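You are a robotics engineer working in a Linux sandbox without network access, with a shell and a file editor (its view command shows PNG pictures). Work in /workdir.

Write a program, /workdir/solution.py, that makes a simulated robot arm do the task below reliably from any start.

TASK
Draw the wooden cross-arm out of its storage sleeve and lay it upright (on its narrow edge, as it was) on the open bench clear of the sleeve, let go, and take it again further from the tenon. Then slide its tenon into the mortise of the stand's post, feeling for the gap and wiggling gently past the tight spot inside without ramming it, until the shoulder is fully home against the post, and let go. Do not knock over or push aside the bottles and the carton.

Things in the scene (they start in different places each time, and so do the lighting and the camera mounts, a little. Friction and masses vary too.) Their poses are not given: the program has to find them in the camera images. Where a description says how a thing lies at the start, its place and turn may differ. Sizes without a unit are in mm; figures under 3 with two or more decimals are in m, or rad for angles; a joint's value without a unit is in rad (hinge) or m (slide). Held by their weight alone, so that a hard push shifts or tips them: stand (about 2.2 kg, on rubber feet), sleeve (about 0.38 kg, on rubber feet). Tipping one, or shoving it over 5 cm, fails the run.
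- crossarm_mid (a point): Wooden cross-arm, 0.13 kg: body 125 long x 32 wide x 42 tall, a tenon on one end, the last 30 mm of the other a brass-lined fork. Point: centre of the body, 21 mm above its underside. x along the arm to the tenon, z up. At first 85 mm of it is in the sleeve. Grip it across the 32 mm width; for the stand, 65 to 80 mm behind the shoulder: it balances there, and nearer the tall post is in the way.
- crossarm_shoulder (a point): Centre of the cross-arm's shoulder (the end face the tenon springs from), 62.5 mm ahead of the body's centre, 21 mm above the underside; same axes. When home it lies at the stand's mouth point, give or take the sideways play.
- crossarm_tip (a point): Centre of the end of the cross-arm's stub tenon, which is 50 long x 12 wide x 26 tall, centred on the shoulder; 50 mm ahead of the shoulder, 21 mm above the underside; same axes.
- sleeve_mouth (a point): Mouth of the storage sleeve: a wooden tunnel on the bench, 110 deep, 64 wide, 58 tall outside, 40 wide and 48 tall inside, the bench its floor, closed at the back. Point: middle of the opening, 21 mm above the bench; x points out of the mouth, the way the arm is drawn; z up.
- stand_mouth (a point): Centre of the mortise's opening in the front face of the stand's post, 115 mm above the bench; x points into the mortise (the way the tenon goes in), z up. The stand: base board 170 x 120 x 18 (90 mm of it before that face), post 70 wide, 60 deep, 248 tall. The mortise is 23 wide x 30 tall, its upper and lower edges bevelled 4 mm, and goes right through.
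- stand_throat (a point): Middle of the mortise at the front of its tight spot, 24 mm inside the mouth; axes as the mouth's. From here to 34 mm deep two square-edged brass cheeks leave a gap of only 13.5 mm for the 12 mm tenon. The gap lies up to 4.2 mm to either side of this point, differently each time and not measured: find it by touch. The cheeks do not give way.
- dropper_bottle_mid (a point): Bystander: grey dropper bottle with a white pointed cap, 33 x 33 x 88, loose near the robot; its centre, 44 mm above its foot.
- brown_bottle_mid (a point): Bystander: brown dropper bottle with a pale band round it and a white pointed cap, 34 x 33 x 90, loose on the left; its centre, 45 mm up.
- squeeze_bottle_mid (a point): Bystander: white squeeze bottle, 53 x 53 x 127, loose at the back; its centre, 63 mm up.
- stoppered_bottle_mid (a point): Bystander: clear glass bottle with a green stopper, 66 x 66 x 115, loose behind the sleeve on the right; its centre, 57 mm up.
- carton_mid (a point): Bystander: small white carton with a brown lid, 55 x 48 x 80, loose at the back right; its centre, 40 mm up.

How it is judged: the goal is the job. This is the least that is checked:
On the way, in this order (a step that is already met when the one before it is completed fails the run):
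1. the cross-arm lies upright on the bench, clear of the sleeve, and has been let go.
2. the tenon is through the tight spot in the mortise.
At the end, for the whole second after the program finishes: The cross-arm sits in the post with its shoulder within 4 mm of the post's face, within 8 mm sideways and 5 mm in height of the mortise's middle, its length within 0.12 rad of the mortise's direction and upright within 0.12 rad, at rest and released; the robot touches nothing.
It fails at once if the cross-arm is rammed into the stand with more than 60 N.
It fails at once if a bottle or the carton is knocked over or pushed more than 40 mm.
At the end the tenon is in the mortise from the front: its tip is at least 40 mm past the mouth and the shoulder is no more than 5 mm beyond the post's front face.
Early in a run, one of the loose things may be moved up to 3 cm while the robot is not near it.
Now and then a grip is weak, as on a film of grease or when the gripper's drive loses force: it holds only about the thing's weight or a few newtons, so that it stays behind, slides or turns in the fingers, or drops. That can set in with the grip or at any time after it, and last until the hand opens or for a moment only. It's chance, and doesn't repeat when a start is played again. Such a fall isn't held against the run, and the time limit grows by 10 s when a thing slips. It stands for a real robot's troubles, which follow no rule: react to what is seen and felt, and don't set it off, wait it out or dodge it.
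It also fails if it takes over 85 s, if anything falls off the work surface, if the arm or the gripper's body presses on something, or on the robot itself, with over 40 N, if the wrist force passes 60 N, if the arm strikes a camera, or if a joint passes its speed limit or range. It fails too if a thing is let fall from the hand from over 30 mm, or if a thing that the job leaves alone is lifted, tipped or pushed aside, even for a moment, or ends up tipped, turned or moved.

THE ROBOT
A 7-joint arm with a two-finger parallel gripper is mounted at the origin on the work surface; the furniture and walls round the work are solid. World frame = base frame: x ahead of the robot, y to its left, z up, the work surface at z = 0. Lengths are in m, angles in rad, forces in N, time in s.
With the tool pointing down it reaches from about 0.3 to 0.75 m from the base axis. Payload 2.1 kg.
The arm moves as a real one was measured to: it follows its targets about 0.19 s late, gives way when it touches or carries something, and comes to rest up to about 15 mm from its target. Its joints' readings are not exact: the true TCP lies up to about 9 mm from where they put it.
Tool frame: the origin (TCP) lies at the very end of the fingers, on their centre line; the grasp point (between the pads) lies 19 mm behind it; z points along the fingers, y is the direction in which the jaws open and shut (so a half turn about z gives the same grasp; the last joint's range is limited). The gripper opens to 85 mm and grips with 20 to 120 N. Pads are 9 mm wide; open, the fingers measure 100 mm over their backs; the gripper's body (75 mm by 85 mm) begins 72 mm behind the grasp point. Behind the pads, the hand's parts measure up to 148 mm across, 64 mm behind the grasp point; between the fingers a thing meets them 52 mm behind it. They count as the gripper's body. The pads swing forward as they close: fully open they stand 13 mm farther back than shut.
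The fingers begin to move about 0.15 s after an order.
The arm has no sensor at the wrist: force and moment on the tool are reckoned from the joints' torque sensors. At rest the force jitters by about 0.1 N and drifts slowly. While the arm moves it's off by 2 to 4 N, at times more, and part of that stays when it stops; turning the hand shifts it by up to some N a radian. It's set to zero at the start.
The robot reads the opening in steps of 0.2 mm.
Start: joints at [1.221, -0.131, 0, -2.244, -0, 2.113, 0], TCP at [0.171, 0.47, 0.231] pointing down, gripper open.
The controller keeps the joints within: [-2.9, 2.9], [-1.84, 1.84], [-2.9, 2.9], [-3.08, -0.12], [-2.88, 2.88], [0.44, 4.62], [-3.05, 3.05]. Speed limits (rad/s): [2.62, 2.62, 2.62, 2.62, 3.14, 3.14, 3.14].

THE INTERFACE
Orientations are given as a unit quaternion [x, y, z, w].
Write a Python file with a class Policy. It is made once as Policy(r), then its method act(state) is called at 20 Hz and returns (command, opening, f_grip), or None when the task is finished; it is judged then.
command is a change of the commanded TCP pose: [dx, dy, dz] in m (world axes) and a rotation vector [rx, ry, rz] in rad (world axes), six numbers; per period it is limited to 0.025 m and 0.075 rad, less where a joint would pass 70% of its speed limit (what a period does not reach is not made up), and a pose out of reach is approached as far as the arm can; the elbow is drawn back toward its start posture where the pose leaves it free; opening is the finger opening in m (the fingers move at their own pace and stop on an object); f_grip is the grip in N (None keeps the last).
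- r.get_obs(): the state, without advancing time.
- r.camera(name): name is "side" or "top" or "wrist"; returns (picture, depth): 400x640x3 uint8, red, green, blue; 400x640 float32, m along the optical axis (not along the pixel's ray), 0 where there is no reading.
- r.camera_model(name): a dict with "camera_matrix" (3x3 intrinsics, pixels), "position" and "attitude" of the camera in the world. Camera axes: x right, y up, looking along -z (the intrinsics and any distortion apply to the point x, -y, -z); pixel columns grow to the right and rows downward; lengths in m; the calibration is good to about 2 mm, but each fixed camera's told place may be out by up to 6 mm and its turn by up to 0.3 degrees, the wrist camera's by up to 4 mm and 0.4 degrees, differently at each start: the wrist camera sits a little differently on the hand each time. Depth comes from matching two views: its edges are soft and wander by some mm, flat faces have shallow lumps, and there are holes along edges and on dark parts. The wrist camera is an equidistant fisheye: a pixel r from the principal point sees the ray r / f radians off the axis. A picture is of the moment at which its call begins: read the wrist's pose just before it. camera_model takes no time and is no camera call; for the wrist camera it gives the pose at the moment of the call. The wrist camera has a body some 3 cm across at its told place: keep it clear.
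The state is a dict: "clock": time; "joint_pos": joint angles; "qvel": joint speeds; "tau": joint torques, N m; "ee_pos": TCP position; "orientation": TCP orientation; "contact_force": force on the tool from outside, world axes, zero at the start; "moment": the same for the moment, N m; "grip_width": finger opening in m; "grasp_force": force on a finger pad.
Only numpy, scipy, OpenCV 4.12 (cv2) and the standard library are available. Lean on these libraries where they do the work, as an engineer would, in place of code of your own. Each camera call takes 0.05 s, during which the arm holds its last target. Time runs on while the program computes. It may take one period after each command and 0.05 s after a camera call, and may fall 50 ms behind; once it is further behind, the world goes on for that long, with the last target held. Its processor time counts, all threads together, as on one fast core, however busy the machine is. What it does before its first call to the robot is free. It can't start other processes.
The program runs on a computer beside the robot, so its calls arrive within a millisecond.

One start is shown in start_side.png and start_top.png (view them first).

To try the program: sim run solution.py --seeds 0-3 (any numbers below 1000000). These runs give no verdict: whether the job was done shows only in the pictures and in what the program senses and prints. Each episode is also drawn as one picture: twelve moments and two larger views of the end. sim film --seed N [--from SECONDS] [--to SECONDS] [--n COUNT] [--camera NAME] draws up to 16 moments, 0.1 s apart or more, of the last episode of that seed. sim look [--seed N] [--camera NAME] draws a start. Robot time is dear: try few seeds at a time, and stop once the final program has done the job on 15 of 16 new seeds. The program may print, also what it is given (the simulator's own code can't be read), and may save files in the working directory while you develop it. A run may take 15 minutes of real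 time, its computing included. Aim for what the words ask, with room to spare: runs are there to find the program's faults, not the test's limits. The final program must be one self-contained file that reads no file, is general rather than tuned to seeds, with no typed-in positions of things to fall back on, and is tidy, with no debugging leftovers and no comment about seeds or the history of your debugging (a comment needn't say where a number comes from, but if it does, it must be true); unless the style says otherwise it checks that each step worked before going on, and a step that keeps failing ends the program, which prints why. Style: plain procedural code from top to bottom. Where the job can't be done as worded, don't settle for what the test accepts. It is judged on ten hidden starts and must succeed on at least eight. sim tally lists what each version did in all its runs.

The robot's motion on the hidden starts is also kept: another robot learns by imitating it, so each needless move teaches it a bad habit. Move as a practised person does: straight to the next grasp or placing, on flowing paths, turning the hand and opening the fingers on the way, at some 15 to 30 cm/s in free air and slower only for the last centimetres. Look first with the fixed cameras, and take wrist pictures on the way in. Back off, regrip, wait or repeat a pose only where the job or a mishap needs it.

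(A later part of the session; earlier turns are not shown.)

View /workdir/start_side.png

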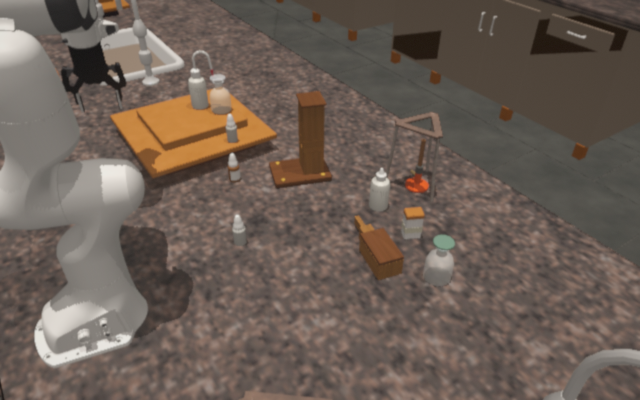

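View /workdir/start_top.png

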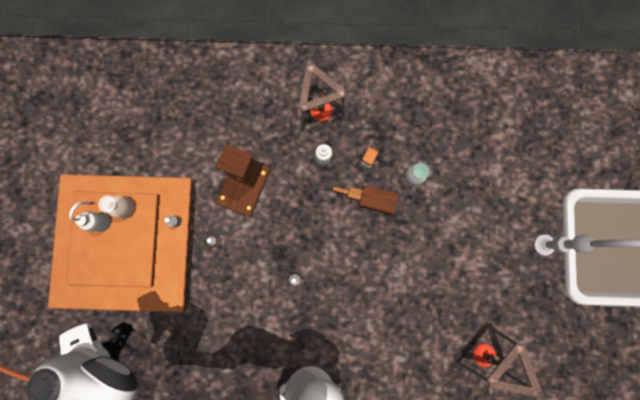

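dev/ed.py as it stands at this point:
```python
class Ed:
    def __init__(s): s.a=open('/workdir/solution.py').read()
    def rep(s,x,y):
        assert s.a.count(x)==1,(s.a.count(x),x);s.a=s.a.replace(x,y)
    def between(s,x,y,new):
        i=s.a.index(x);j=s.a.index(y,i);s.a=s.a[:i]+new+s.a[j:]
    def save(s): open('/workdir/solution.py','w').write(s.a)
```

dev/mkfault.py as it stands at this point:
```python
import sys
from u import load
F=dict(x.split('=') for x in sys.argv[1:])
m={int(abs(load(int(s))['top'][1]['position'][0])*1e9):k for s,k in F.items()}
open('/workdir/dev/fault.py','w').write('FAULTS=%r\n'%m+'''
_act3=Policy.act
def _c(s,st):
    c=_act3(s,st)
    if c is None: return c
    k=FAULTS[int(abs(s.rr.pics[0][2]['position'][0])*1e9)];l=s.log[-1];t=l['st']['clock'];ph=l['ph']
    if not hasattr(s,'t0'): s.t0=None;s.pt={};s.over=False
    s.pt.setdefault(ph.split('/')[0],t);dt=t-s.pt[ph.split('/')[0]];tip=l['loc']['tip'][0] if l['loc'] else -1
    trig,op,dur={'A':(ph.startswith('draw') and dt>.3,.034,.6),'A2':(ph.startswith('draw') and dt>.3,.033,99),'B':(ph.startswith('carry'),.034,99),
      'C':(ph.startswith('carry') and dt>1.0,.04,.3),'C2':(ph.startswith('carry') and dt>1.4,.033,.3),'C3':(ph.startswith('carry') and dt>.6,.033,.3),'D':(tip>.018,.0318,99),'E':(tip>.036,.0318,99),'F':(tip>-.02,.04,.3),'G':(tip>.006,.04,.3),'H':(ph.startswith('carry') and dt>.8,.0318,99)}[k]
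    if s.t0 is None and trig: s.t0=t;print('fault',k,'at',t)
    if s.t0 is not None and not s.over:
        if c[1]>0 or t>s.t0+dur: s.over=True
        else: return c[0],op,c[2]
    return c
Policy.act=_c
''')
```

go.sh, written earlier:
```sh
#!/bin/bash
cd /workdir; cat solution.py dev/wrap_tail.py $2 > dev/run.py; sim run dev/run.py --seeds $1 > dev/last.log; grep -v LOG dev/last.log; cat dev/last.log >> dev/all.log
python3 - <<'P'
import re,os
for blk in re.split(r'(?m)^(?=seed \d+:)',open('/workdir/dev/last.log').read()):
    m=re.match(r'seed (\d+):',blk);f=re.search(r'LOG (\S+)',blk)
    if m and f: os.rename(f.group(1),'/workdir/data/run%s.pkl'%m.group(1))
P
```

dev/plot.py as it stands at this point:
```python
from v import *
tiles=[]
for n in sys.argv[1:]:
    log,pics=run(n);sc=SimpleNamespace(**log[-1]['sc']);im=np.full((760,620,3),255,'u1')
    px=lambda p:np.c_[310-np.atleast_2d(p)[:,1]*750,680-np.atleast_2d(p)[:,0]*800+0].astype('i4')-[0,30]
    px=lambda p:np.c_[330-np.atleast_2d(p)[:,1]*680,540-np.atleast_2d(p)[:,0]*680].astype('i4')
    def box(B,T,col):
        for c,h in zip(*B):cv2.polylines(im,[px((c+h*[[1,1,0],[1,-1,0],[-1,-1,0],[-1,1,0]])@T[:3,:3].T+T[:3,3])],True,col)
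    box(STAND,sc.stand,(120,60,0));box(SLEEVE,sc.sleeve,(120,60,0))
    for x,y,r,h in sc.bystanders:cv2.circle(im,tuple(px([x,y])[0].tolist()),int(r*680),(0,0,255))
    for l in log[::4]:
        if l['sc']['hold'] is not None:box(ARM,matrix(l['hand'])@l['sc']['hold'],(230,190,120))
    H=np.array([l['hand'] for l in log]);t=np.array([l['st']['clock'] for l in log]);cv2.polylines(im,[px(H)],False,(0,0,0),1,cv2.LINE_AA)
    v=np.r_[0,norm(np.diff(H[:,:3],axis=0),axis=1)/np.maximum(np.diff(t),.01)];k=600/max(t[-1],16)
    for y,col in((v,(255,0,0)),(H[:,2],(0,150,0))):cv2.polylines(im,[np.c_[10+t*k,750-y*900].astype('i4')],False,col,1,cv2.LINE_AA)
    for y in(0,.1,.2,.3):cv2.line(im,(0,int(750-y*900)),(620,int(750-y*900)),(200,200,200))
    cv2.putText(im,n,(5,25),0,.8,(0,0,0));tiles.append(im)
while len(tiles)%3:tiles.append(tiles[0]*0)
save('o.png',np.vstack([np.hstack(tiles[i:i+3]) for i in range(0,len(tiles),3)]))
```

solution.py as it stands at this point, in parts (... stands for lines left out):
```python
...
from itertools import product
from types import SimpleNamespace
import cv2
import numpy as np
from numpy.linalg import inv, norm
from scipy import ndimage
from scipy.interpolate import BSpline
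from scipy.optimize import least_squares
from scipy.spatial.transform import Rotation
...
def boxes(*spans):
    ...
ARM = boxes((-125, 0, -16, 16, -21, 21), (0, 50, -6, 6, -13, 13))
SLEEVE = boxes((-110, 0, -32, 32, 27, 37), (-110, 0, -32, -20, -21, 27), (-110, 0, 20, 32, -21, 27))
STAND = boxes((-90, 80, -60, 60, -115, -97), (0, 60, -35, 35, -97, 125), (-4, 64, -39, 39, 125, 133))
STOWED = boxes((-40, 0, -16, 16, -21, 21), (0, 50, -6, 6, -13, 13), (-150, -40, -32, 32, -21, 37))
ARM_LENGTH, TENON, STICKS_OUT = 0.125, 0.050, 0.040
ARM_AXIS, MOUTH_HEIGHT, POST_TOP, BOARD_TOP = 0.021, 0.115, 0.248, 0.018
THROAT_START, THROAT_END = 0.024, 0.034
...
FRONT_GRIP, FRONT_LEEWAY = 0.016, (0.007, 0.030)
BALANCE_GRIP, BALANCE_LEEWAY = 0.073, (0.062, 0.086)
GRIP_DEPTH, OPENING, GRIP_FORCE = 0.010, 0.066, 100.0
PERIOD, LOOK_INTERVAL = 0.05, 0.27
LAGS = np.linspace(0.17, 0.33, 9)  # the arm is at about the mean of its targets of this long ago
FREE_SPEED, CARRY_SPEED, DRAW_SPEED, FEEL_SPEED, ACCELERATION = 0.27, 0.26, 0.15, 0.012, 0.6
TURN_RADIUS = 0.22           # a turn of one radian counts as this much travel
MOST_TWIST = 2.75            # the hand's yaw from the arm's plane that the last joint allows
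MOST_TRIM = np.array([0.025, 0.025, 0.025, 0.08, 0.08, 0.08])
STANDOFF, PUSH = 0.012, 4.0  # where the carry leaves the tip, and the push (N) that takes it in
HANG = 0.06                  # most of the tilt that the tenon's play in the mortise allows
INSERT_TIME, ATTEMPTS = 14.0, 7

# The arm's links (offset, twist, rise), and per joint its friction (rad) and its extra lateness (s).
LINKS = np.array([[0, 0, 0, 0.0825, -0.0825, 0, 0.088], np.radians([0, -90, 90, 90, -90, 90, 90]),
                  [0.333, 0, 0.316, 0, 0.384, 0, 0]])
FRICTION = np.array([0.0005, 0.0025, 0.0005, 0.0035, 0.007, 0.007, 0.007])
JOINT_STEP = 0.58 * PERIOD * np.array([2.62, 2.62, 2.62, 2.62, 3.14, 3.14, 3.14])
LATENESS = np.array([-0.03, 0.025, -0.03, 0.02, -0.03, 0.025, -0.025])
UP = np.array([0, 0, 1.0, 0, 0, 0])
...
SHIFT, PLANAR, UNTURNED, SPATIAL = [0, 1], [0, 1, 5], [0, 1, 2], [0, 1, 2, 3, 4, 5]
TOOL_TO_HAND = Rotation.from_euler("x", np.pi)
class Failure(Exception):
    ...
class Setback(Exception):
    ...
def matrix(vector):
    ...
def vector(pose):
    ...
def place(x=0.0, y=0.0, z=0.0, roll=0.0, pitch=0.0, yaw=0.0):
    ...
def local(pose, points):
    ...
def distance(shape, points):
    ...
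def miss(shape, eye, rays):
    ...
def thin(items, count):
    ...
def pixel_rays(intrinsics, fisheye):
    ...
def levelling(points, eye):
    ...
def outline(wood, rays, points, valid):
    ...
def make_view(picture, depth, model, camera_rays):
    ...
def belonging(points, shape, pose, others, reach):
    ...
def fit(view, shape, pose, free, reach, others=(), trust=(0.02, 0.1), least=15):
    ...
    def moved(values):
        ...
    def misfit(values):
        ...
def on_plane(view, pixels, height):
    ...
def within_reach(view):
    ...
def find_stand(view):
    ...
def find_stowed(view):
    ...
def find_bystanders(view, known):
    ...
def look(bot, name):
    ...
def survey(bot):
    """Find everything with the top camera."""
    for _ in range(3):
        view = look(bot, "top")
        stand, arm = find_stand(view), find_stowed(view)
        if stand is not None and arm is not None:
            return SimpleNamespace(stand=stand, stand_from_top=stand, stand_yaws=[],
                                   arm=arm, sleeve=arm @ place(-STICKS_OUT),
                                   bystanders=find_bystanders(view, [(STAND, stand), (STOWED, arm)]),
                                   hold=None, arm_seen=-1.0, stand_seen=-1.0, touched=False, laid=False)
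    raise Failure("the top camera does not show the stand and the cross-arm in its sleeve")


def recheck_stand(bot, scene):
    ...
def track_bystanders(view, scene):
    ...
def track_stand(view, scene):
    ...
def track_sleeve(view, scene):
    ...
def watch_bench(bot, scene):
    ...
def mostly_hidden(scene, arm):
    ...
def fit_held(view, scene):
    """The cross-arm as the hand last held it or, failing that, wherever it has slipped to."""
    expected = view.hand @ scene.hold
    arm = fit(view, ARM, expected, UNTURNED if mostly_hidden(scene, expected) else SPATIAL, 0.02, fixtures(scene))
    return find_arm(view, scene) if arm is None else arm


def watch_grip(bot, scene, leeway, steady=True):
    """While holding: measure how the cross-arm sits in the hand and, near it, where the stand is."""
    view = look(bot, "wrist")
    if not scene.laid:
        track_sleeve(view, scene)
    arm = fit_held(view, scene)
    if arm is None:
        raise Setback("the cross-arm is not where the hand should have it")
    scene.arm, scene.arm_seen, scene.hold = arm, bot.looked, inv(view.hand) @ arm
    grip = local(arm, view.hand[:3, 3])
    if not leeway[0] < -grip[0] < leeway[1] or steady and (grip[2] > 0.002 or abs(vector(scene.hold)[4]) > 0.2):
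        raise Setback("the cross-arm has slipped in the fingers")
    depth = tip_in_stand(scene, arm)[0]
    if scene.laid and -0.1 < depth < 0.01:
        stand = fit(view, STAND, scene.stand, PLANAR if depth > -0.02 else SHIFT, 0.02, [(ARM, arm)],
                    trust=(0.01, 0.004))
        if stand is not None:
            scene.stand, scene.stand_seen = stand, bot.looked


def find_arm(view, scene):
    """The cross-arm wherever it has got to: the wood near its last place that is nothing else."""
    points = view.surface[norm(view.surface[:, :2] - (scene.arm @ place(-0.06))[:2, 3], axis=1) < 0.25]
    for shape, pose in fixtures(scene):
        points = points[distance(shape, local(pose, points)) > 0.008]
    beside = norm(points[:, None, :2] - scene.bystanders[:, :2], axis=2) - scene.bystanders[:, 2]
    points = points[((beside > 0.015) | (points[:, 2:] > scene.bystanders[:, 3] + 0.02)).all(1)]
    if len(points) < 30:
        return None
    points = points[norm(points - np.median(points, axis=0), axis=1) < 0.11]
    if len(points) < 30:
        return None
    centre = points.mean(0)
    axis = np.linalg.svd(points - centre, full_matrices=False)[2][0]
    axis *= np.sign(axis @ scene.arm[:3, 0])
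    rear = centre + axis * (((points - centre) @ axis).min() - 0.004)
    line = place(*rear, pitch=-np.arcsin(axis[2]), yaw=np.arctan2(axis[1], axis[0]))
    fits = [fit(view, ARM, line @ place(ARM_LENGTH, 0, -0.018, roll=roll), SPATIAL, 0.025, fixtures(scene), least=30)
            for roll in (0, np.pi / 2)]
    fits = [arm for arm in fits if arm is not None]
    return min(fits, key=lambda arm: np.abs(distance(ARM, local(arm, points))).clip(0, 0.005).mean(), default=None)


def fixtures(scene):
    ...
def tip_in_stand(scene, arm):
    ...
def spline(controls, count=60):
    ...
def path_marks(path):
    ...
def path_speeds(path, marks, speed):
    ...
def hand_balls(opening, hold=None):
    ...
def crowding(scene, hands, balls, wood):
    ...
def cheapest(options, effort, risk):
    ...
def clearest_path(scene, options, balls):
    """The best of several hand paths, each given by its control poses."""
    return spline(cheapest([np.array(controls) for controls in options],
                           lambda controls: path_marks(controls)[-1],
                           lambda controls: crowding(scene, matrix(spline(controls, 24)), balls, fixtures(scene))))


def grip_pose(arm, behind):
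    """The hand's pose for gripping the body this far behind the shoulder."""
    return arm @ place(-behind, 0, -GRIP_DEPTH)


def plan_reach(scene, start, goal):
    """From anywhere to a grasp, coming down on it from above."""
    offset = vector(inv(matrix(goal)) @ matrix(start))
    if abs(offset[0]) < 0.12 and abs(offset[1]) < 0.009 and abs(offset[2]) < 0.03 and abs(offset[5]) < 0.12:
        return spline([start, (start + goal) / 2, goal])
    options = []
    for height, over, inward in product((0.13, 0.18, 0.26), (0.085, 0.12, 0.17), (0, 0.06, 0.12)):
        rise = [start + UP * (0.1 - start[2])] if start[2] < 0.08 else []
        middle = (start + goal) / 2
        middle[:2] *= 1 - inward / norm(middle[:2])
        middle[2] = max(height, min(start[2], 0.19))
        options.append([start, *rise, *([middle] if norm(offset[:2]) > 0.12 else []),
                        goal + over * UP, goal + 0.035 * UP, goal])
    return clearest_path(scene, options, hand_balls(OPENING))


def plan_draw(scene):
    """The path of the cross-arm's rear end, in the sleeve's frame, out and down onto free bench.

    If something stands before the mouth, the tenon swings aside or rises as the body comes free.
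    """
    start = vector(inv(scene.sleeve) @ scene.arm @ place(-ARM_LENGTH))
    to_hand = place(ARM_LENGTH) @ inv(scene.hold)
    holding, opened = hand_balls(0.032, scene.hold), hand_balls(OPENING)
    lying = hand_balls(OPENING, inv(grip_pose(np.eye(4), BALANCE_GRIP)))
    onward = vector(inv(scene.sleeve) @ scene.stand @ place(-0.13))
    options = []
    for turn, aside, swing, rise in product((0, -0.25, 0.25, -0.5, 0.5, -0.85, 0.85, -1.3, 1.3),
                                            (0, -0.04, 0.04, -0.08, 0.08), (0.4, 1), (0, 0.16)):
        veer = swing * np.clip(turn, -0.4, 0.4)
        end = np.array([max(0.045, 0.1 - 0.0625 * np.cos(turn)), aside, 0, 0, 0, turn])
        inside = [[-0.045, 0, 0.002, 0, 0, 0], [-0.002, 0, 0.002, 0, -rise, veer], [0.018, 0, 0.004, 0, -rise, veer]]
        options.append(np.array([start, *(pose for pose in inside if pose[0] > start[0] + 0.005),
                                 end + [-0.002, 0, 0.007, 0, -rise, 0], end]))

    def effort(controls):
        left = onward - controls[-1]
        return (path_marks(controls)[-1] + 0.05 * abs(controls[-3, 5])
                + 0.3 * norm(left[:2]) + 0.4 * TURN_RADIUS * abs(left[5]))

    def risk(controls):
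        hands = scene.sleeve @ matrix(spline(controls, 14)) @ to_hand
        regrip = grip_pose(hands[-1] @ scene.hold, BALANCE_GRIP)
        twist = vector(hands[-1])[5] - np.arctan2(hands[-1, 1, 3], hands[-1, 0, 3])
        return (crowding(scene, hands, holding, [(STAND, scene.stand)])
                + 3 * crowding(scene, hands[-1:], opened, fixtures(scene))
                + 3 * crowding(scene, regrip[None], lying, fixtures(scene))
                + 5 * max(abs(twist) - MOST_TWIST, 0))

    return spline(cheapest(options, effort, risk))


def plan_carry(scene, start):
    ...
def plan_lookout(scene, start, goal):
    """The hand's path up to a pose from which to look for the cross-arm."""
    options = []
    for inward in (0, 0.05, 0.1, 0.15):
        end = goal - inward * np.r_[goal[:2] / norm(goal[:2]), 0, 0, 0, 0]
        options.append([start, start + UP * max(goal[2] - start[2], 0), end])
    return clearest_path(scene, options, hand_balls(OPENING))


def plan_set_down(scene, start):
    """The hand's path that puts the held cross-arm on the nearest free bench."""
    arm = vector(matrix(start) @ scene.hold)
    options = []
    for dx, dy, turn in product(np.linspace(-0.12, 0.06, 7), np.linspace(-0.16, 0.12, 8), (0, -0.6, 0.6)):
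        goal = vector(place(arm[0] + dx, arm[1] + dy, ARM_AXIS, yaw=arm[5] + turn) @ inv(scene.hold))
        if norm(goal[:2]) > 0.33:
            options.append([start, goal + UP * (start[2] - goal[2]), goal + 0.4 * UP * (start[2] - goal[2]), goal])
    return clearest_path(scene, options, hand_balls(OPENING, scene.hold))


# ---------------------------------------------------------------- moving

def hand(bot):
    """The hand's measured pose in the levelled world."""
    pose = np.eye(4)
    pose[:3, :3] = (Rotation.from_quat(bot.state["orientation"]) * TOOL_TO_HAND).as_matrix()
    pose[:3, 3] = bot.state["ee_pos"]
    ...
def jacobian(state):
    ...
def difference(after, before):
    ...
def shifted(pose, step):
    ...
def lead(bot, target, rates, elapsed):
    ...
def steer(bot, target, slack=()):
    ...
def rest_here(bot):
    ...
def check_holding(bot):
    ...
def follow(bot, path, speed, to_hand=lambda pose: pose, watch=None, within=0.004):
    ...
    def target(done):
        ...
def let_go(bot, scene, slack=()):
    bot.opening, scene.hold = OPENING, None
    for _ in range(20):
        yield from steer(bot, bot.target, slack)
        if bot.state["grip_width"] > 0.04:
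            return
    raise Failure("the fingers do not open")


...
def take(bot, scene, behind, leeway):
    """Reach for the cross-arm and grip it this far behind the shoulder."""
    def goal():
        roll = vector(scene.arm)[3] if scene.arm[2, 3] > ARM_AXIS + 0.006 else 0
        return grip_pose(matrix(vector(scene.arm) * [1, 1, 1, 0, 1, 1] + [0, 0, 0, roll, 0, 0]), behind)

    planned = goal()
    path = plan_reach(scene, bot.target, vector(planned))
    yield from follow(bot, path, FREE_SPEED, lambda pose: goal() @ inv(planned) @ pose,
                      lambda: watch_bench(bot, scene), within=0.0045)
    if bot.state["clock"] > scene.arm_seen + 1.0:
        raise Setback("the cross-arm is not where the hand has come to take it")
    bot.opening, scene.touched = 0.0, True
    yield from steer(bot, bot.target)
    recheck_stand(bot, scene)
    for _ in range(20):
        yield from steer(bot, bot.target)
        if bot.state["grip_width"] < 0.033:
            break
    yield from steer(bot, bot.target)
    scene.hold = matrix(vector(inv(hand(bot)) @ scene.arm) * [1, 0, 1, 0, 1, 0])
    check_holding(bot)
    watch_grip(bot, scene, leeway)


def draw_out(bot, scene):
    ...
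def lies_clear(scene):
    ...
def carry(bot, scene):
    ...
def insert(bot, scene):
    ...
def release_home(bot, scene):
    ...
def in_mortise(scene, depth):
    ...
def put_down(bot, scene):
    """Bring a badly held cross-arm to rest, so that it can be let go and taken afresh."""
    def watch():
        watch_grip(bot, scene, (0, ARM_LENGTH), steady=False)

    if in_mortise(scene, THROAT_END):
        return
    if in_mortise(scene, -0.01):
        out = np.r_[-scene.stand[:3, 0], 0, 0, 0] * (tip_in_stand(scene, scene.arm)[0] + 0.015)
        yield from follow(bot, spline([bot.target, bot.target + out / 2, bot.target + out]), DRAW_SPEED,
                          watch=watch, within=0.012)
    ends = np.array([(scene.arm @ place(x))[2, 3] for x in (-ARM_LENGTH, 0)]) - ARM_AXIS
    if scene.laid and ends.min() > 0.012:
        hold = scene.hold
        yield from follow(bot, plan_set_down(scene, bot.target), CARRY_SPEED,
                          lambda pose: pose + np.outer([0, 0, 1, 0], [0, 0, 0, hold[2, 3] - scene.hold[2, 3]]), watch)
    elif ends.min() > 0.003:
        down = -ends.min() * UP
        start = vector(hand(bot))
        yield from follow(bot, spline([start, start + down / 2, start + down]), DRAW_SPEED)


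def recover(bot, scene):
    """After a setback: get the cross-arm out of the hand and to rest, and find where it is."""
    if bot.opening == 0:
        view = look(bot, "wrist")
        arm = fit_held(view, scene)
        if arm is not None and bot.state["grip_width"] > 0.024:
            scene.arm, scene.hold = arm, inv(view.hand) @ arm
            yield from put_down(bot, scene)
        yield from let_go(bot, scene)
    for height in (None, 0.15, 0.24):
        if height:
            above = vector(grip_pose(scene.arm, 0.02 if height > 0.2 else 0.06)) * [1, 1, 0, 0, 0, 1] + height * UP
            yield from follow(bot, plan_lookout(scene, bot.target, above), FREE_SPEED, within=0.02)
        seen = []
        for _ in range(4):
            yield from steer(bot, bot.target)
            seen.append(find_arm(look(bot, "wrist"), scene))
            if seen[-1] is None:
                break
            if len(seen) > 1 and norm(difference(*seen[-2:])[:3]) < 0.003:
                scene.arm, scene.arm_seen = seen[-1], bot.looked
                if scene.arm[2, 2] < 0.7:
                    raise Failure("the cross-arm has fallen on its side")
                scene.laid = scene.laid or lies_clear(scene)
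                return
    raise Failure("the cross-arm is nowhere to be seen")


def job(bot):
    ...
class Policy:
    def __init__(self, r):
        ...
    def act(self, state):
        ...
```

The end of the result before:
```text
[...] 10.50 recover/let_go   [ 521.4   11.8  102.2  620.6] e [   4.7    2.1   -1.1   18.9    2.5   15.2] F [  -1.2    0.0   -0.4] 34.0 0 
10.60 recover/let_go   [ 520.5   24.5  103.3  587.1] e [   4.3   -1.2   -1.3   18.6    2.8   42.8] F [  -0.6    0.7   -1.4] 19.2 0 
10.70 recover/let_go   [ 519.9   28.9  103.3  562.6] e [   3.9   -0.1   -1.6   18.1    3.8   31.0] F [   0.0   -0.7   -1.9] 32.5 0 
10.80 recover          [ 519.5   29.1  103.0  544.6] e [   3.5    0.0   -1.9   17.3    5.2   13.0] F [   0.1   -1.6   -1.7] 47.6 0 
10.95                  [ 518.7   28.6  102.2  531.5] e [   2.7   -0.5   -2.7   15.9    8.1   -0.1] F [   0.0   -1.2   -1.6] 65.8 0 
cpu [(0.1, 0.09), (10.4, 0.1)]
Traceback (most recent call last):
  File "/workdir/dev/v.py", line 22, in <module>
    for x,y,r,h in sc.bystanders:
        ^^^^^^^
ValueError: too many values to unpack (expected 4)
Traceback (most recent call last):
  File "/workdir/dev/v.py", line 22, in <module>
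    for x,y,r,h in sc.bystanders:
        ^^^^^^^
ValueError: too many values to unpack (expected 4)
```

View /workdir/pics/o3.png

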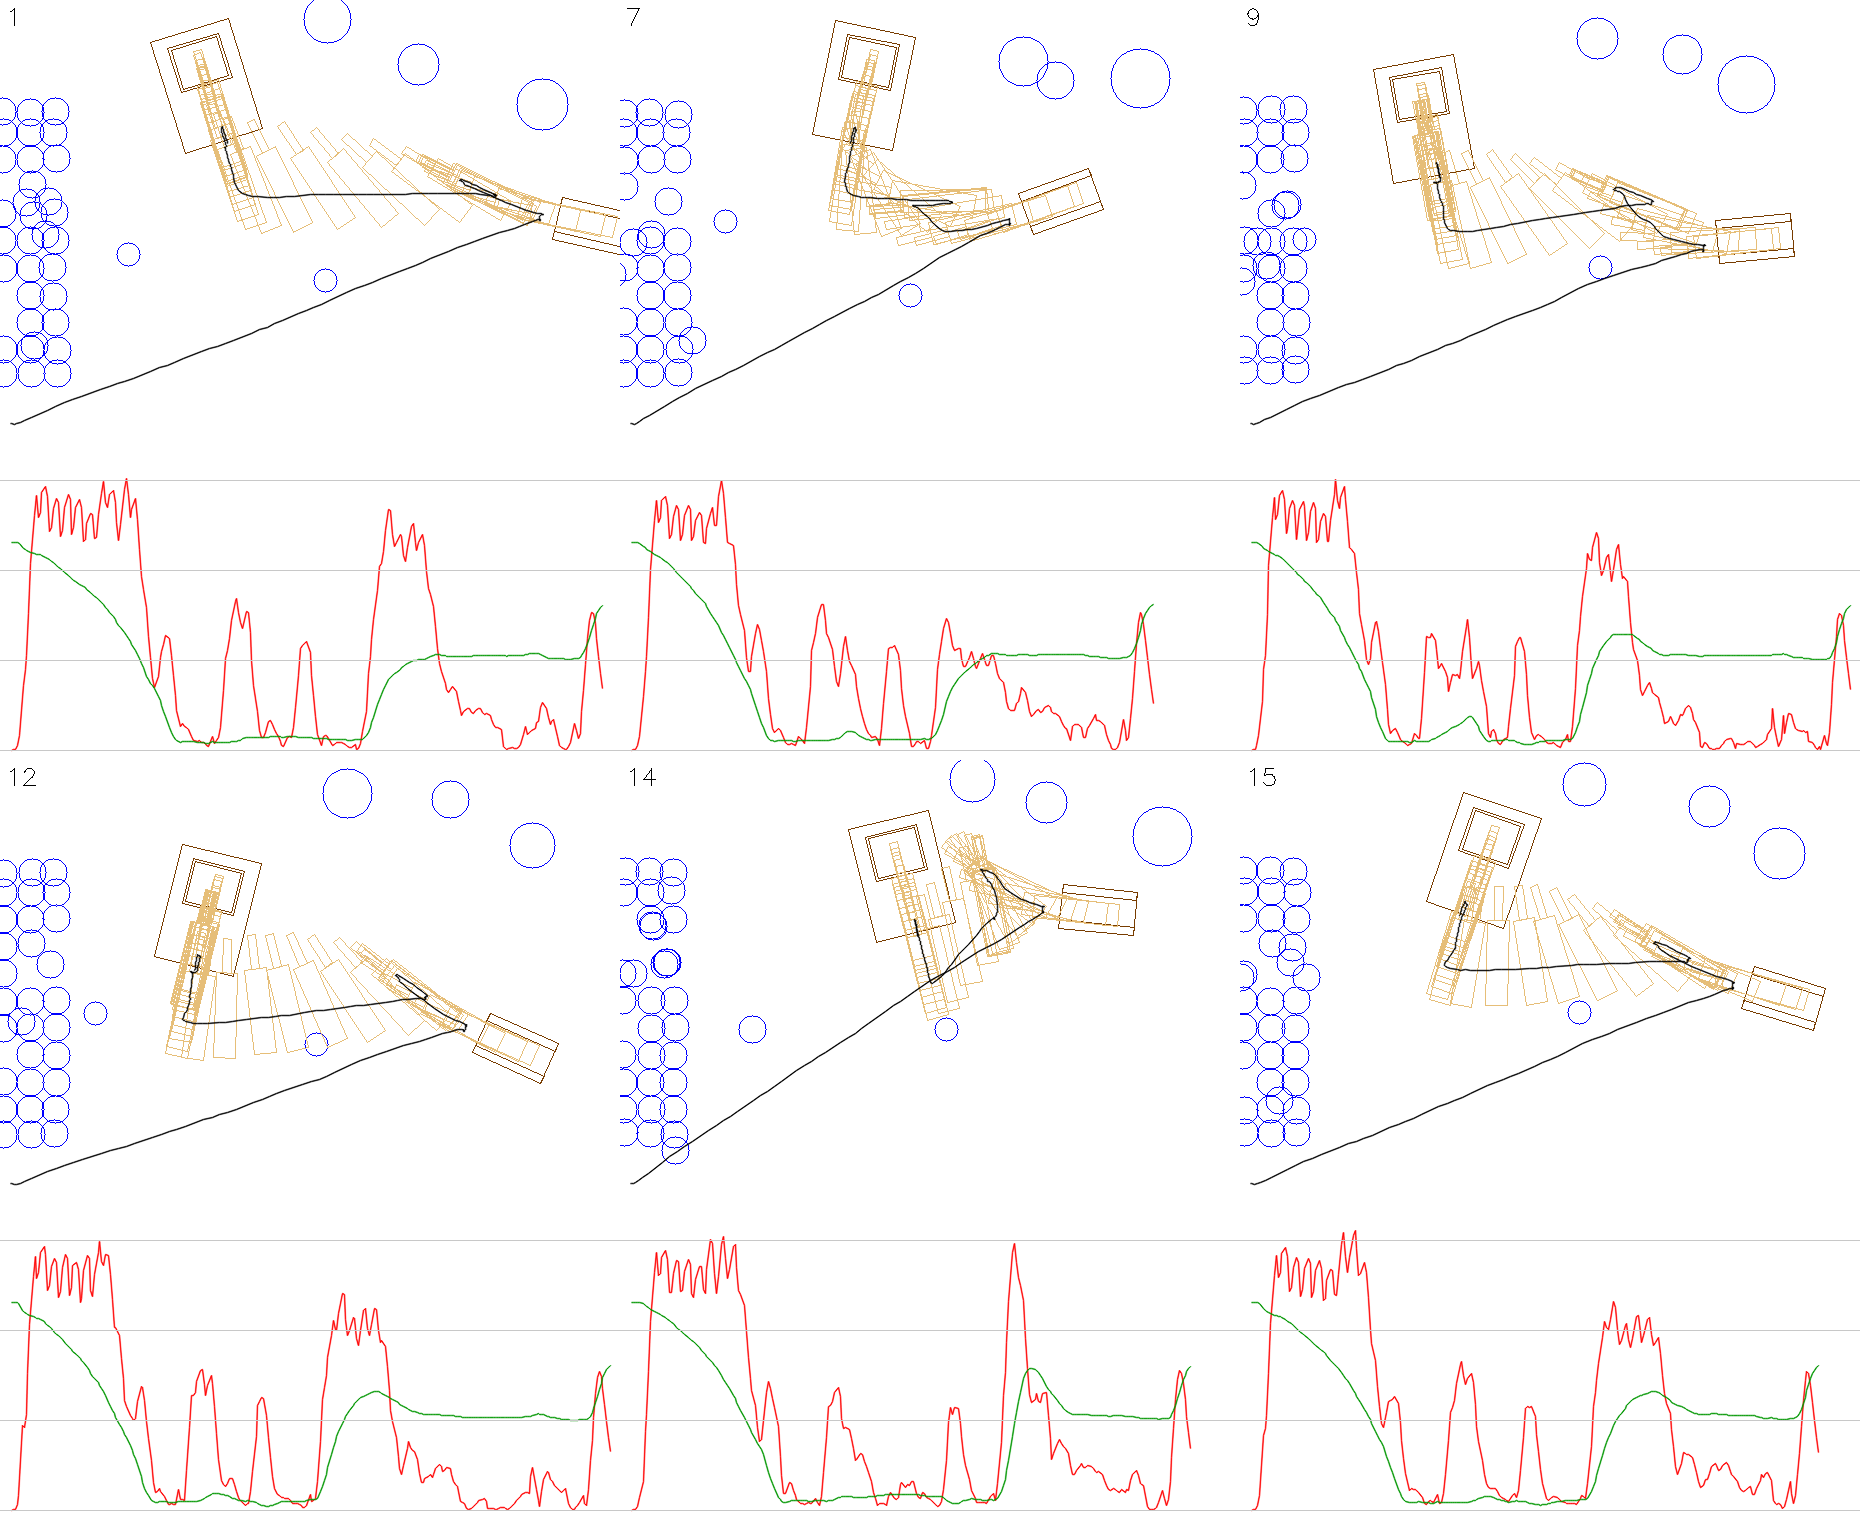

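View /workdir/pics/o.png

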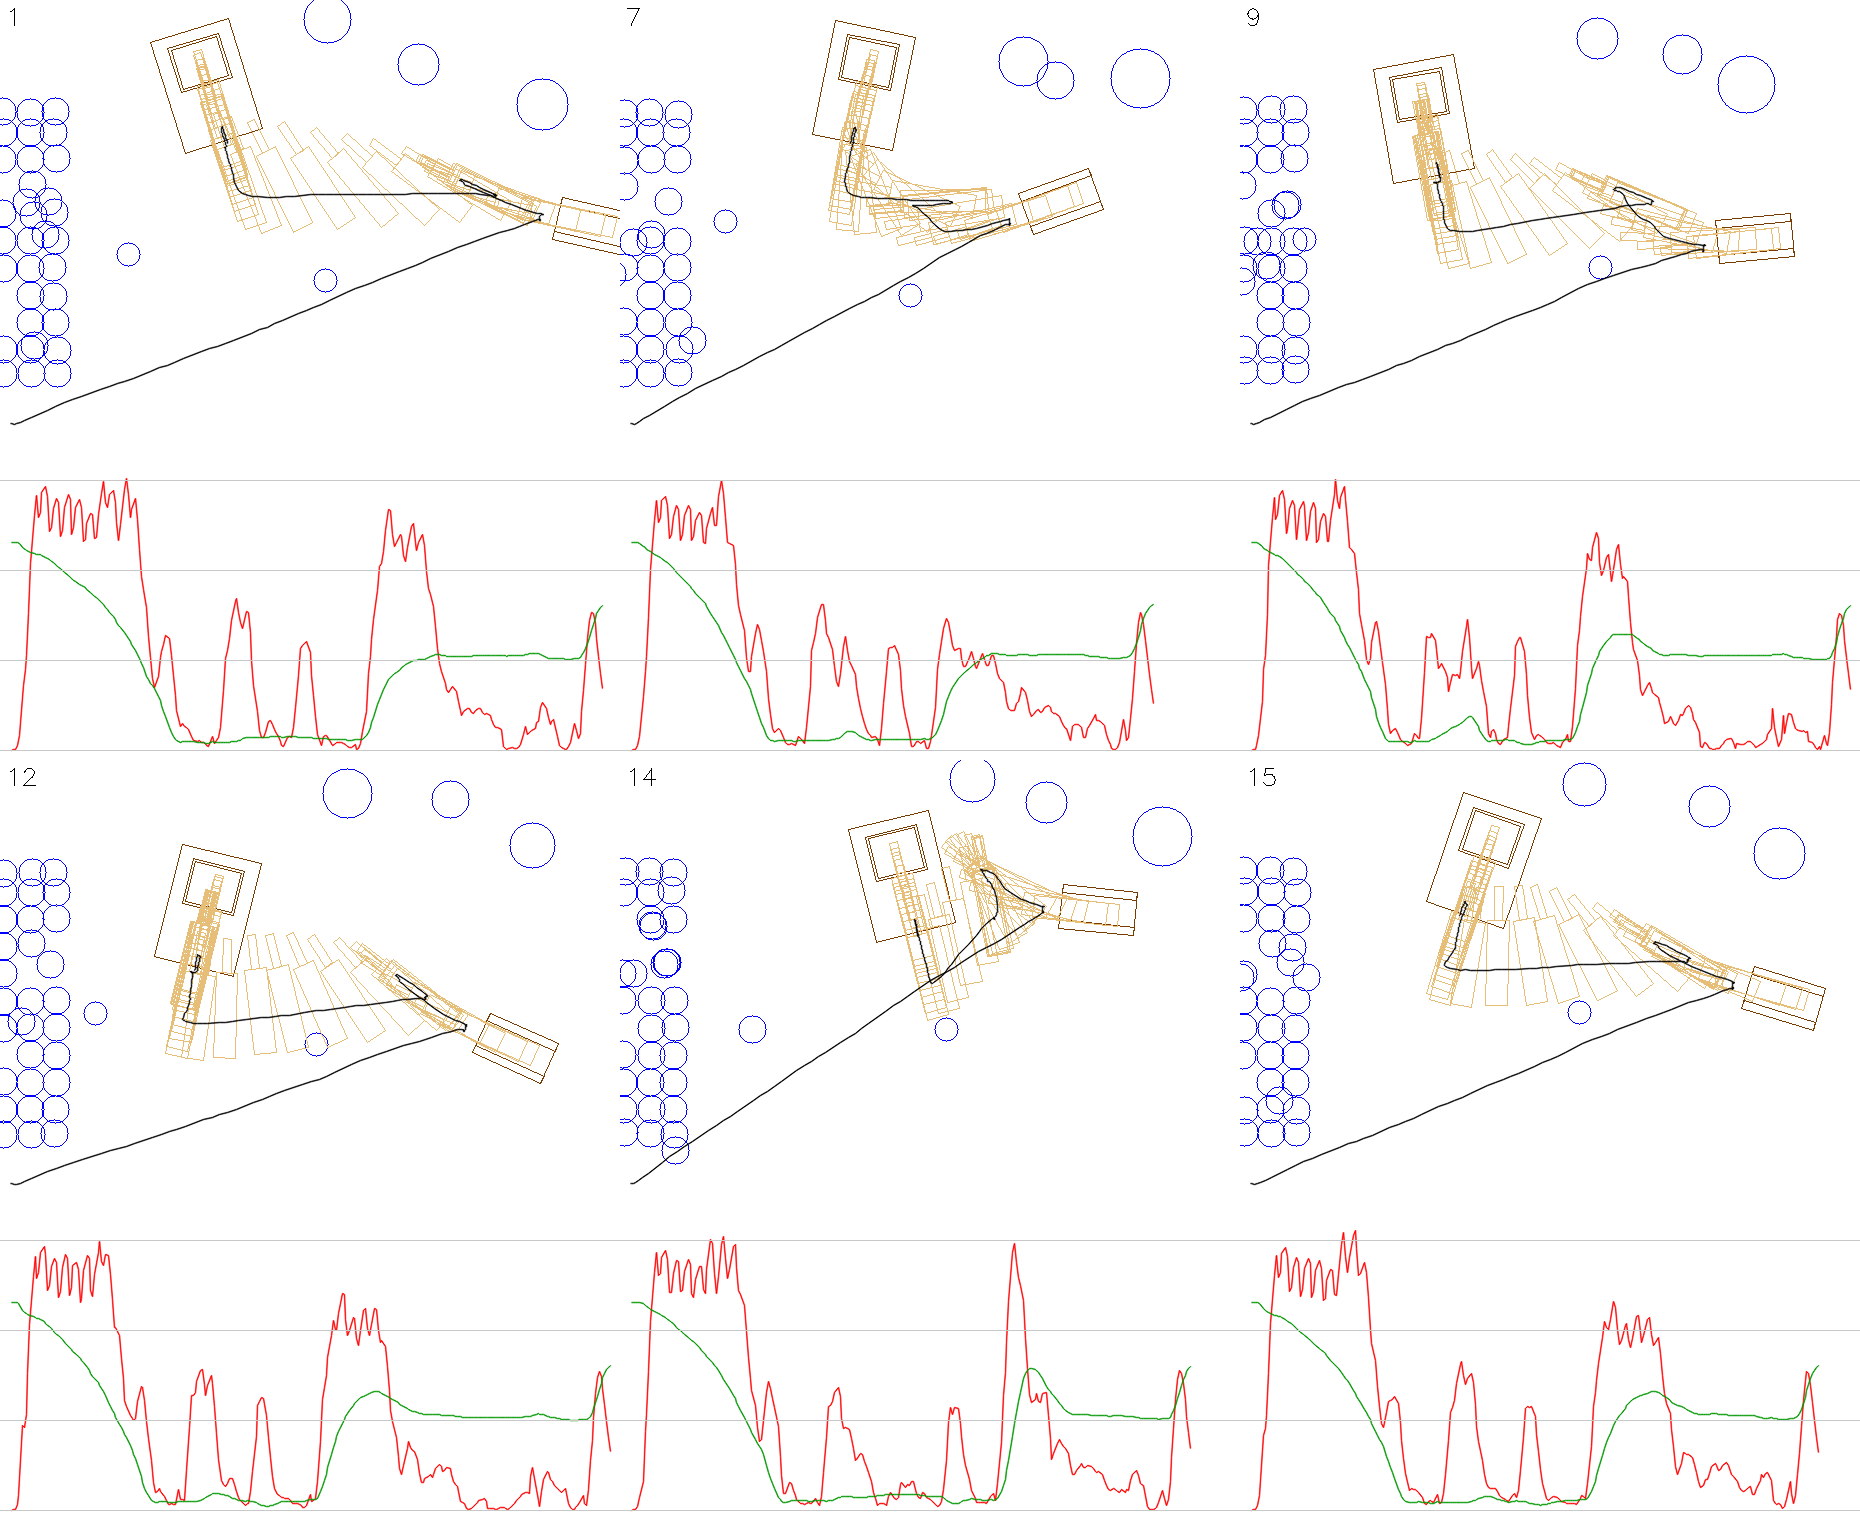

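```bash
cd /workdir/dev; sed -i 's/for x,y,r,h in sc.bystanders/for x,y,r,h,_ in sc.bystanders/' v.py plot.py; python3 v.py 3 9.7 11.5;  cd ..; sim film --seed 3 --from 9.9 --to 11 --n 8 --camera side
```

View /workdir/pics/o.png

```text
picture: /workdir/pics/part_1_3.png
```

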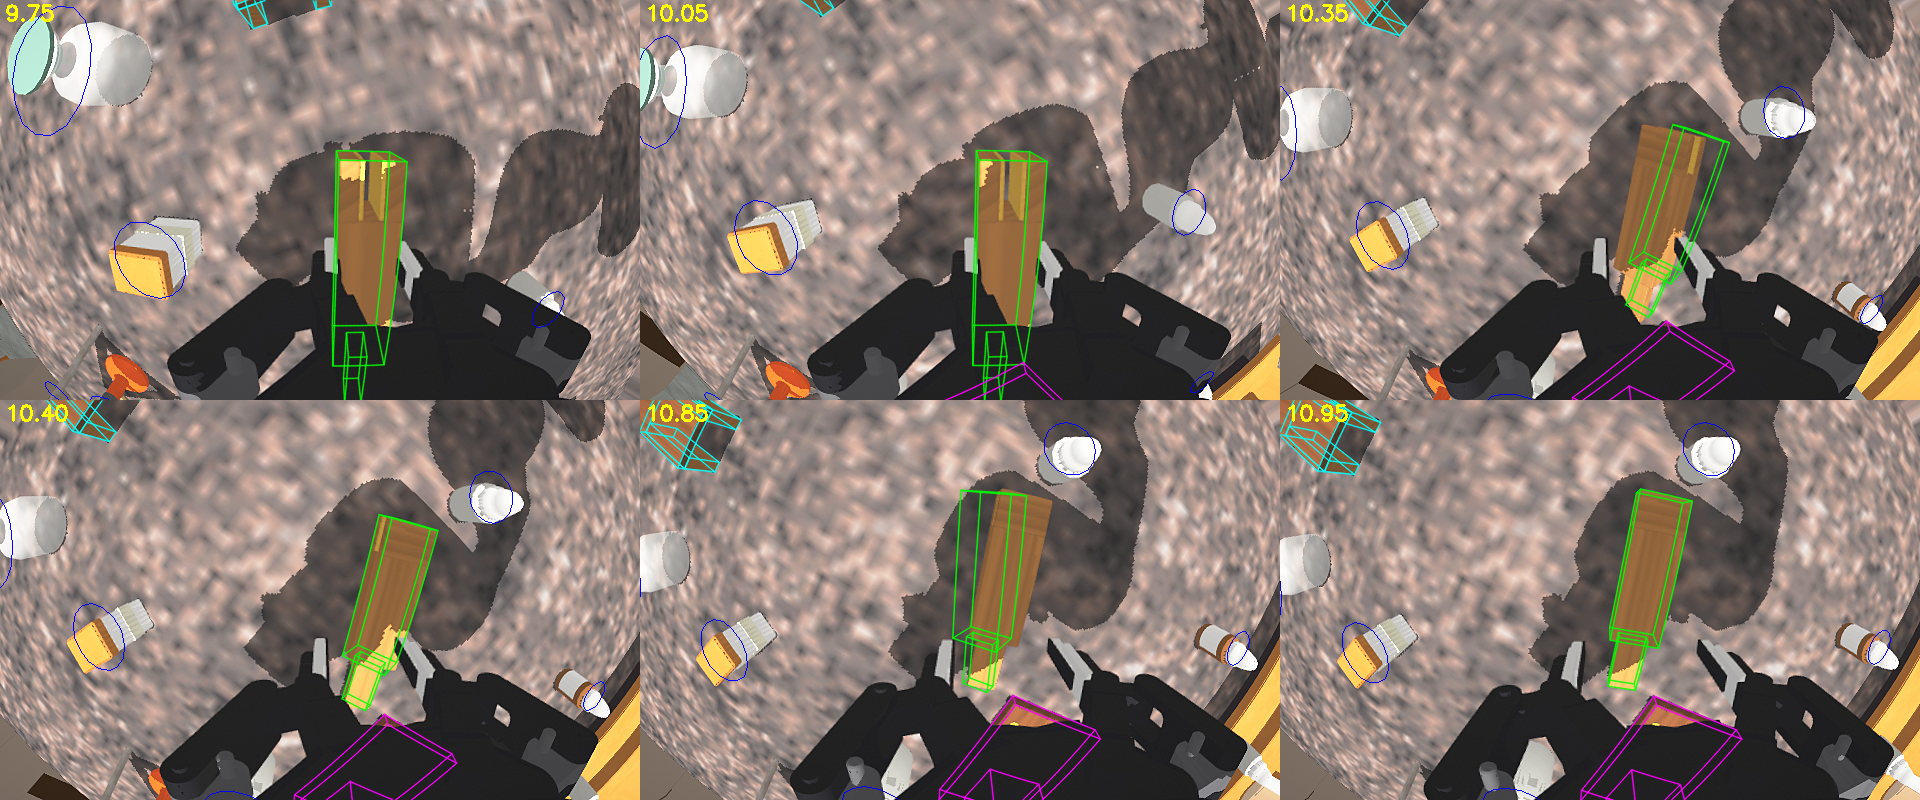

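```bash
cd /workdir/dev; python3 - <<'E'
from ed import Ed
e=Ed();rep=e.rep;between=e.between
rep("INSERT_TIME, ATTEMPTS","RIGHTING_ROLL = 1.03         # rolled this far from its side, the cross-arm settles upright\nSIDE_GRIP_DEPTH = -0.004     # a shallow grip leaves room for the lower finger during that roll\nINSERT_TIME, ATTEMPTS")
rep('''def thin(''','''def squared_up(arm):
    """The cross-arm's frame, rolled by quarter turns so that its z points most nearly up."""
    return max((arm @ place(roll=quarter * np.pi / 2) for quarter in range(4)), key=lambda pose: pose[2, 2])


def on_its_side(arm):
    return abs(arm[2, 1]) > abs(arm[2, 2])


def thin(''')
rep('''def grip_pose(arm, behind):
    """The hand's pose for gripping the body this far behind the shoulder."""
    return arm @ place(-behind, 0, -GRIP_DEPTH)
''','''def grip_pose(arm, behind):
    """The hand's pose for gripping the body from above, this far behind the shoulder."""
    return squared_up(arm) @ place(-behind, 0, -(SIDE_GRIP_DEPTH if on_its_side(arm) else GRIP_DEPTH))
''')
rep("regrip = grip_pose(hands[-1] @ scene.hold, BALANCE_GRIP)","regrip = hands[-1] @ scene.hold @ place(-BALANCE_GRIP, 0, -GRIP_DEPTH)")
between('''    options = []
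    for height, over, inward''','''    return clearest_path(scene, options, hand_balls(OPENING))''','''    far = norm(offset[:2]) > 0.12
    rise = [start + UP * (goal[2] + 0.08 - start[2])] if start[2] < goal[2] + 0.05 else []
    options = []
    for height, over, inward in product((0.13, 0.18, 0.26), (0.085 if far else 0.06, 0.12, 0.17), (0, 0.06, 0.12)):
        middle = (start + goal) / 2
        middle[:2] *= 1 - inward / norm(middle[:2])
        middle[2] = max(height, min(start[2], 0.19))
        options.append([start, *rise, *([middle] if far else []), goal + over * UP, goal + 0.035 * UP, goal])
''')
between("def plan_set_down(","# ---------------------------------------------------------------- moving",'''def spots_near(arm, turns):
    """Places (x, y, yaw) for the cross-arm's shoulder around where it is now."""
    x, y, yaw = vector(arm)[[0, 1, 5]]
    spots = product(x + np.linspace(-0.12, 0.06, 7), y + np.linspace(-0.16, 0.12, 8), yaw + np.array(turns))
    return [spot for spot in spots if 0.45 < np.hypot(*spot[:2]) < 0.75]


def plan_set_down(scene, start):
    """The hand's path that puts the held cross-arm on the nearest free bench."""
    hold = squared_up(scene.hold)
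    options = []
    for x, y, yaw in spots_near(matrix(start) @ hold, (0, -0.6, 0.6)):
        goal = vector(place(x, y, ARM_AXIS, yaw=yaw) @ inv(hold))
        above = UP * max(start[2] - goal[2], 0.02)
        options.append([start, goal + above, goal + 0.4 * above, goal])
    return clearest_path(scene, options, hand_balls(OPENING, scene.hold))


def plan_righting(scene, start):
    """The hand's path that rolls the cross-arm from its side onto its lower edge, on free bench."""
    tilt = np.sign(scene.arm[2, 1]) * (np.pi / 2 - RIGHTING_ROLL)
    height = ARM_AXIS * np.cos(tilt) + 0.016 * abs(np.sin(tilt))
    outward = np.arctan2(start[1], start[0]) - start[5]
    options = []
    for x, y, yaw in spots_near(scene.arm, outward + np.array([0, -0.5, 0.5])):
        goal = vector(place(x, y, height, roll=tilt, yaw=yaw) @ inv(scene.hold))
        options.append([start, start + 0.05 * UP, goal + 0.05 * UP, goal + 0.02 * UP, goal])
    return clearest_path(scene, options, hand_balls(OPENING, scene.hold))


''')
rep('''    def goal():
        roll = vector(scene.arm)[3] if scene.arm[2, 3] > ARM_AXIS + 0.006 else 0
        return grip_pose(matrix(vector(scene.arm) * [1, 1, 1, 0, 1, 1] + [0, 0, 0, roll, 0, 0]), behind)
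''','''    def goal():
        grip = vector(grip_pose(scene.arm, behind))
        grip[3:5] *= np.abs(grip[3:5]) > 0.06
        return matrix(grip)
''')
rep('''        if bot.state["grip_width"] < 0.033:''','''        if bot.state["grip_width"] < (0.043 if on_its_side(scene.arm) else 0.033):''')
rep('''    scene.hold = matrix(vector(inv(hand(bot)) @ scene.arm) * [1, 0, 1, 0, 1, 0])
''','''    squared = squared_up(scene.arm)  # the pads have centred it and turned it to lie between them
    scene.hold = matrix(vector(inv(hand(bot)) @ squared) * [1, 0, 1, 0, 1, 0]) @ inv(squared) @ scene.arm
''')
rep('''    grip = local(arm, view.hand[:3, 3])
    if not leeway[0] < -grip[0] < leeway[1] or steady and (grip[2] > 0.002 or abs(vector(scene.hold)[4]) > 0.2):
        raise Setback("the cross-arm has slipped in the fingers")
''','''    grip = vector(inv(grip_pose(arm, 0)) @ view.hand)
    if leeway and not (leeway[0] < -grip[0] < leeway[1] and grip[2] < 0.012 and abs(grip[4]) < 0.2):
        raise Setback("the cross-arm has slipped in the fingers")
    if leeway and not on_its_side(arm):
        scene.last_upright = arm
''')
rep("def watch_grip(bot, scene, leeway, steady=True):","def watch_grip(bot, scene, leeway=None):")
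rep("watch_grip(bot, scene, (0, ARM_LENGTH), steady=False)","watch_grip(bot, scene)")
rep("hold=None, arm_seen","hold=None, last_upright=arm, arm_seen")
rep("    fits = [arm for arm in fits if arm is not None]\n","""    # Its top and underside look alike; one on its side has tipped the way that it has gone.
    gone = centre - (scene.last_upright @ place(-0.06))[:3, 3]
    fits = [arm @ place(roll=np.pi * (arm[:2, 2] @ gone[:2] < 0 if on_its_side(arm) else arm[2, 2] < 0))
            for arm in fits if arm is not None]
""")
rep("if scene.laid and ends.min() > 0.012:","if scene.laid and (ends.min() > 0.012 or abs(bot.target[3]) > 0.4):")
between('def recover(','def job(','''def relocate(bot, scene):
    """Find the cross-arm at rest, rising for a wider view if need be."""
    for height in (None, 0.15, 0.24):
        if height:
            above = vector(grip_pose(scene.arm, 0.02 if height > 0.2 else 0.06)) * [1, 1, 0, 0, 0, 1] + height * UP
            yield from follow(bot, plan_lookout(scene, bot.target, above), FREE_SPEED, within=0.02)
        before = None
        for _ in range(5):
            yield from steer(bot, bot.target)
            arm = find_arm(look(bot, "wrist"), scene)
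            if arm is None:
                break
            if before is not None and norm(arm[:3, 3] - before[:3, 3]) < 0.003:
                scene.arm, scene.arm_seen = arm, bot.looked
                return
            before = arm
    raise Failure("the cross-arm is nowhere to be seen")


def set_upright(bot, scene):
    """Roll a cross-arm that lies on its side past its tipping point, and slide the fingers off it."""
    yield from take(bot, scene, BALANCE_GRIP, BALANCE_LEEWAY)
    yield from follow(bot, plan_righting(scene, bot.target), DRAW_SPEED, within=0.002)
    scene.arm, scene.hold, bot.opening = hand(bot) @ scene.hold, None, 0.046
    for _ in range(4):
        yield from steer(bot, bot.target)
    lean = matrix(bot.target)[:2, 2]
    clear = bot.target + np.r_[0.035 * lean / norm(lean), 0.006, 0, 0, 0]
    above = clear * [1, 1, 0, 0, 0, 1] + 0.09 * UP
    yield from follow(bot, spline([bot.target, clear, clear + 0.05 * UP, above]), DRAW_SPEED, within=0.01)
    bot.opening = OPENING


def recover(bot, scene):
    """After a setback: get the cross-arm out of the hand and at rest upright, and find where it is."""
    if bot.opening == 0:
        view = look(bot, "wrist")
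        arm = fit_held(view, scene)
        if arm is not None and bot.state["grip_width"] > 0.024:
            scene.arm, scene.hold = arm, inv(view.hand) @ arm
            yield from put_down(bot, scene)
    yield from let_go(bot, scene)
    yield from relocate(bot, scene)
    if on_its_side(scene.arm):
        yield from set_upright(bot, scene)
        yield from relocate(bot, scene)
    if on_its_side(scene.arm):
        raise Setback("the cross-arm still lies on its side")
    scene.laid = scene.laid or lies_clear(scene)


''')
rep('''        if bot.state["grip_width"] > 0.04:''','''        if bot.state["grip_width"] > 0.047:''')
e.save()
E
python3 mkfault.py 3=C 1=C2 4=C3 12=C2; ./go.sh 3,1,4,12 dev/fault.py
```

```text
seed 3: ran (65.66 s, 2.21 s of it while the program computed)
  peaks (forces smoothed over 0.04 s; joint_speed as a share of its limit): {'wrist_N': 8.49, 'joint_speed': 0.41}
  printed:
    fault C at 10.0
    10.4 s: the cross-arm has slipped in the fingers
    19.4 s: the cross-arm still lies on its side
    27.9 s: the cross-arm still lies on its side
    36.5 s: the cross-arm still lies on its side
    45.0 s: the cross-arm still lies on its side
    53.6 s: the cross-arm still lies on its side
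    62.1 s: the cross-arm still lies on its side
    stopped: still not done after 7 attempts
    take@0.1 draw_out@5.4 take@7.3 carry@8.9 recover@10.5 @62.1
    weak ['5.6-7.0 draw_out/follow 38N', '10.2-10.5 carry/follow 0N', '57.1-57.2 recover/set_upright/follow 12N'] rms [ 5.7  2.2  3.8 11.3 12.2  6.5] minz 9.3 entry [] tip None Fmax None
    sleeve moved [-0.2 -0.1  1.1] descent lateral 4.6
seed 1: ran (22.55 s, 1.8 s of it while the program computed)
  peaks (forces smoothed over 0.04 s; joint_speed as a share of its limit): {'wrist_N': 8.32, 'joint_speed': 0.41}
  printed:
    fault C2 at 10.3
    10.7 s: the cross-arm has slipped in the fingers
    home: shoulder 2.7 mm from the post, hanging by 0.102 rad
    take@0.1 draw_out@5.5 take@7.4 carry@8.9 recover@10.8 take@11.2 carry@13.7 insert@15.4 release_home@18.3 @19.4
    weak ['10.5-10.8 carry/follow 0N'] rms [ 3.2  2.8  3.1 10.6 12.2  8.4] minz 10.8 entry [[-1.   0.8 -1. ]] tip [48.6 -2.1  0.3] Fmax [4.  3.1 2.4]
    sleeve moved [ 0.8 -0.9 -0.6] descent lateral 4.5
seed 4: ran (30.89 s, 2.09 s of it while the program computed)
  peaks (forces smoothed over 0.04 s; joint_speed as a share of its limit): {'wrist_N': 8.27, 'joint_speed': 0.65}
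  printed:
    fault C3 at 9.3
    9.8 s: the cross-arm has slipped in the fingers
    home: shoulder 2.7 mm from the post, hanging by 0.097 rad
    take@0.1 draw_out@5.4 take@7.4 carry@8.7 recover@9.9 take@19.8 carry@21.6 insert@24.0 release_home@26.4 @27.5
    weak ['9.6-9.9 carry/follow 0N'] rms [ 5.2  3.7  3.2 10.4 11.   9.4] minz 10.1 entry [[-0.2 -0.1 -0.3]] tip [48.6 -1.3  0.2] Fmax [1.6 1.8 0.9]
    sleeve moved [ 0.1 -0.5  1. ] descent lateral 4.4
seed 12: ran (22.87 s, 1.92 s of it while the program computed)
  peaks (forces smoothed over 0.04 s; joint_speed as a share of its limit): {'wrist_N': 10.52, 'joint_speed': 0.42}
  printed:
    fault C2 at 9.3
    9.6 s: the cross-arm has slipped in the fingers
    9.9 s: the fingers have lost the cross-arm
    home: shoulder 2.6 mm from the post, hanging by 0.100 rad
    take@0.1 draw_out@4.9 take@6.6 carry@7.8 recover@9.7 take@10.7 carry@12.3 insert@14.2 release_home@18.5 @19.6
    weak ['9.5-9.9 carry/follow 0N'] rms [ 3.3  2.7  3.6  8.6 12.3  8.6] minz 9.4 entry [[ 2.2 -0.8 -0.6]] tip [47.9 -4.7  1.5] Fmax [6.3 2.4 3.1]
    sleeve moved [-1.4 -0.1  5.4] descent lateral 6.4
seed 1 drawn, picture: /workdir/pics/film_56_1.png
seed 3 drawn, picture: /workdir/pics/film_56_3.png
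seed 4 drawn, picture: /workdir/pics/film_56_4.png
seed 12 drawn, picture: /workdir/pics/film_56_12.png
4 run
```

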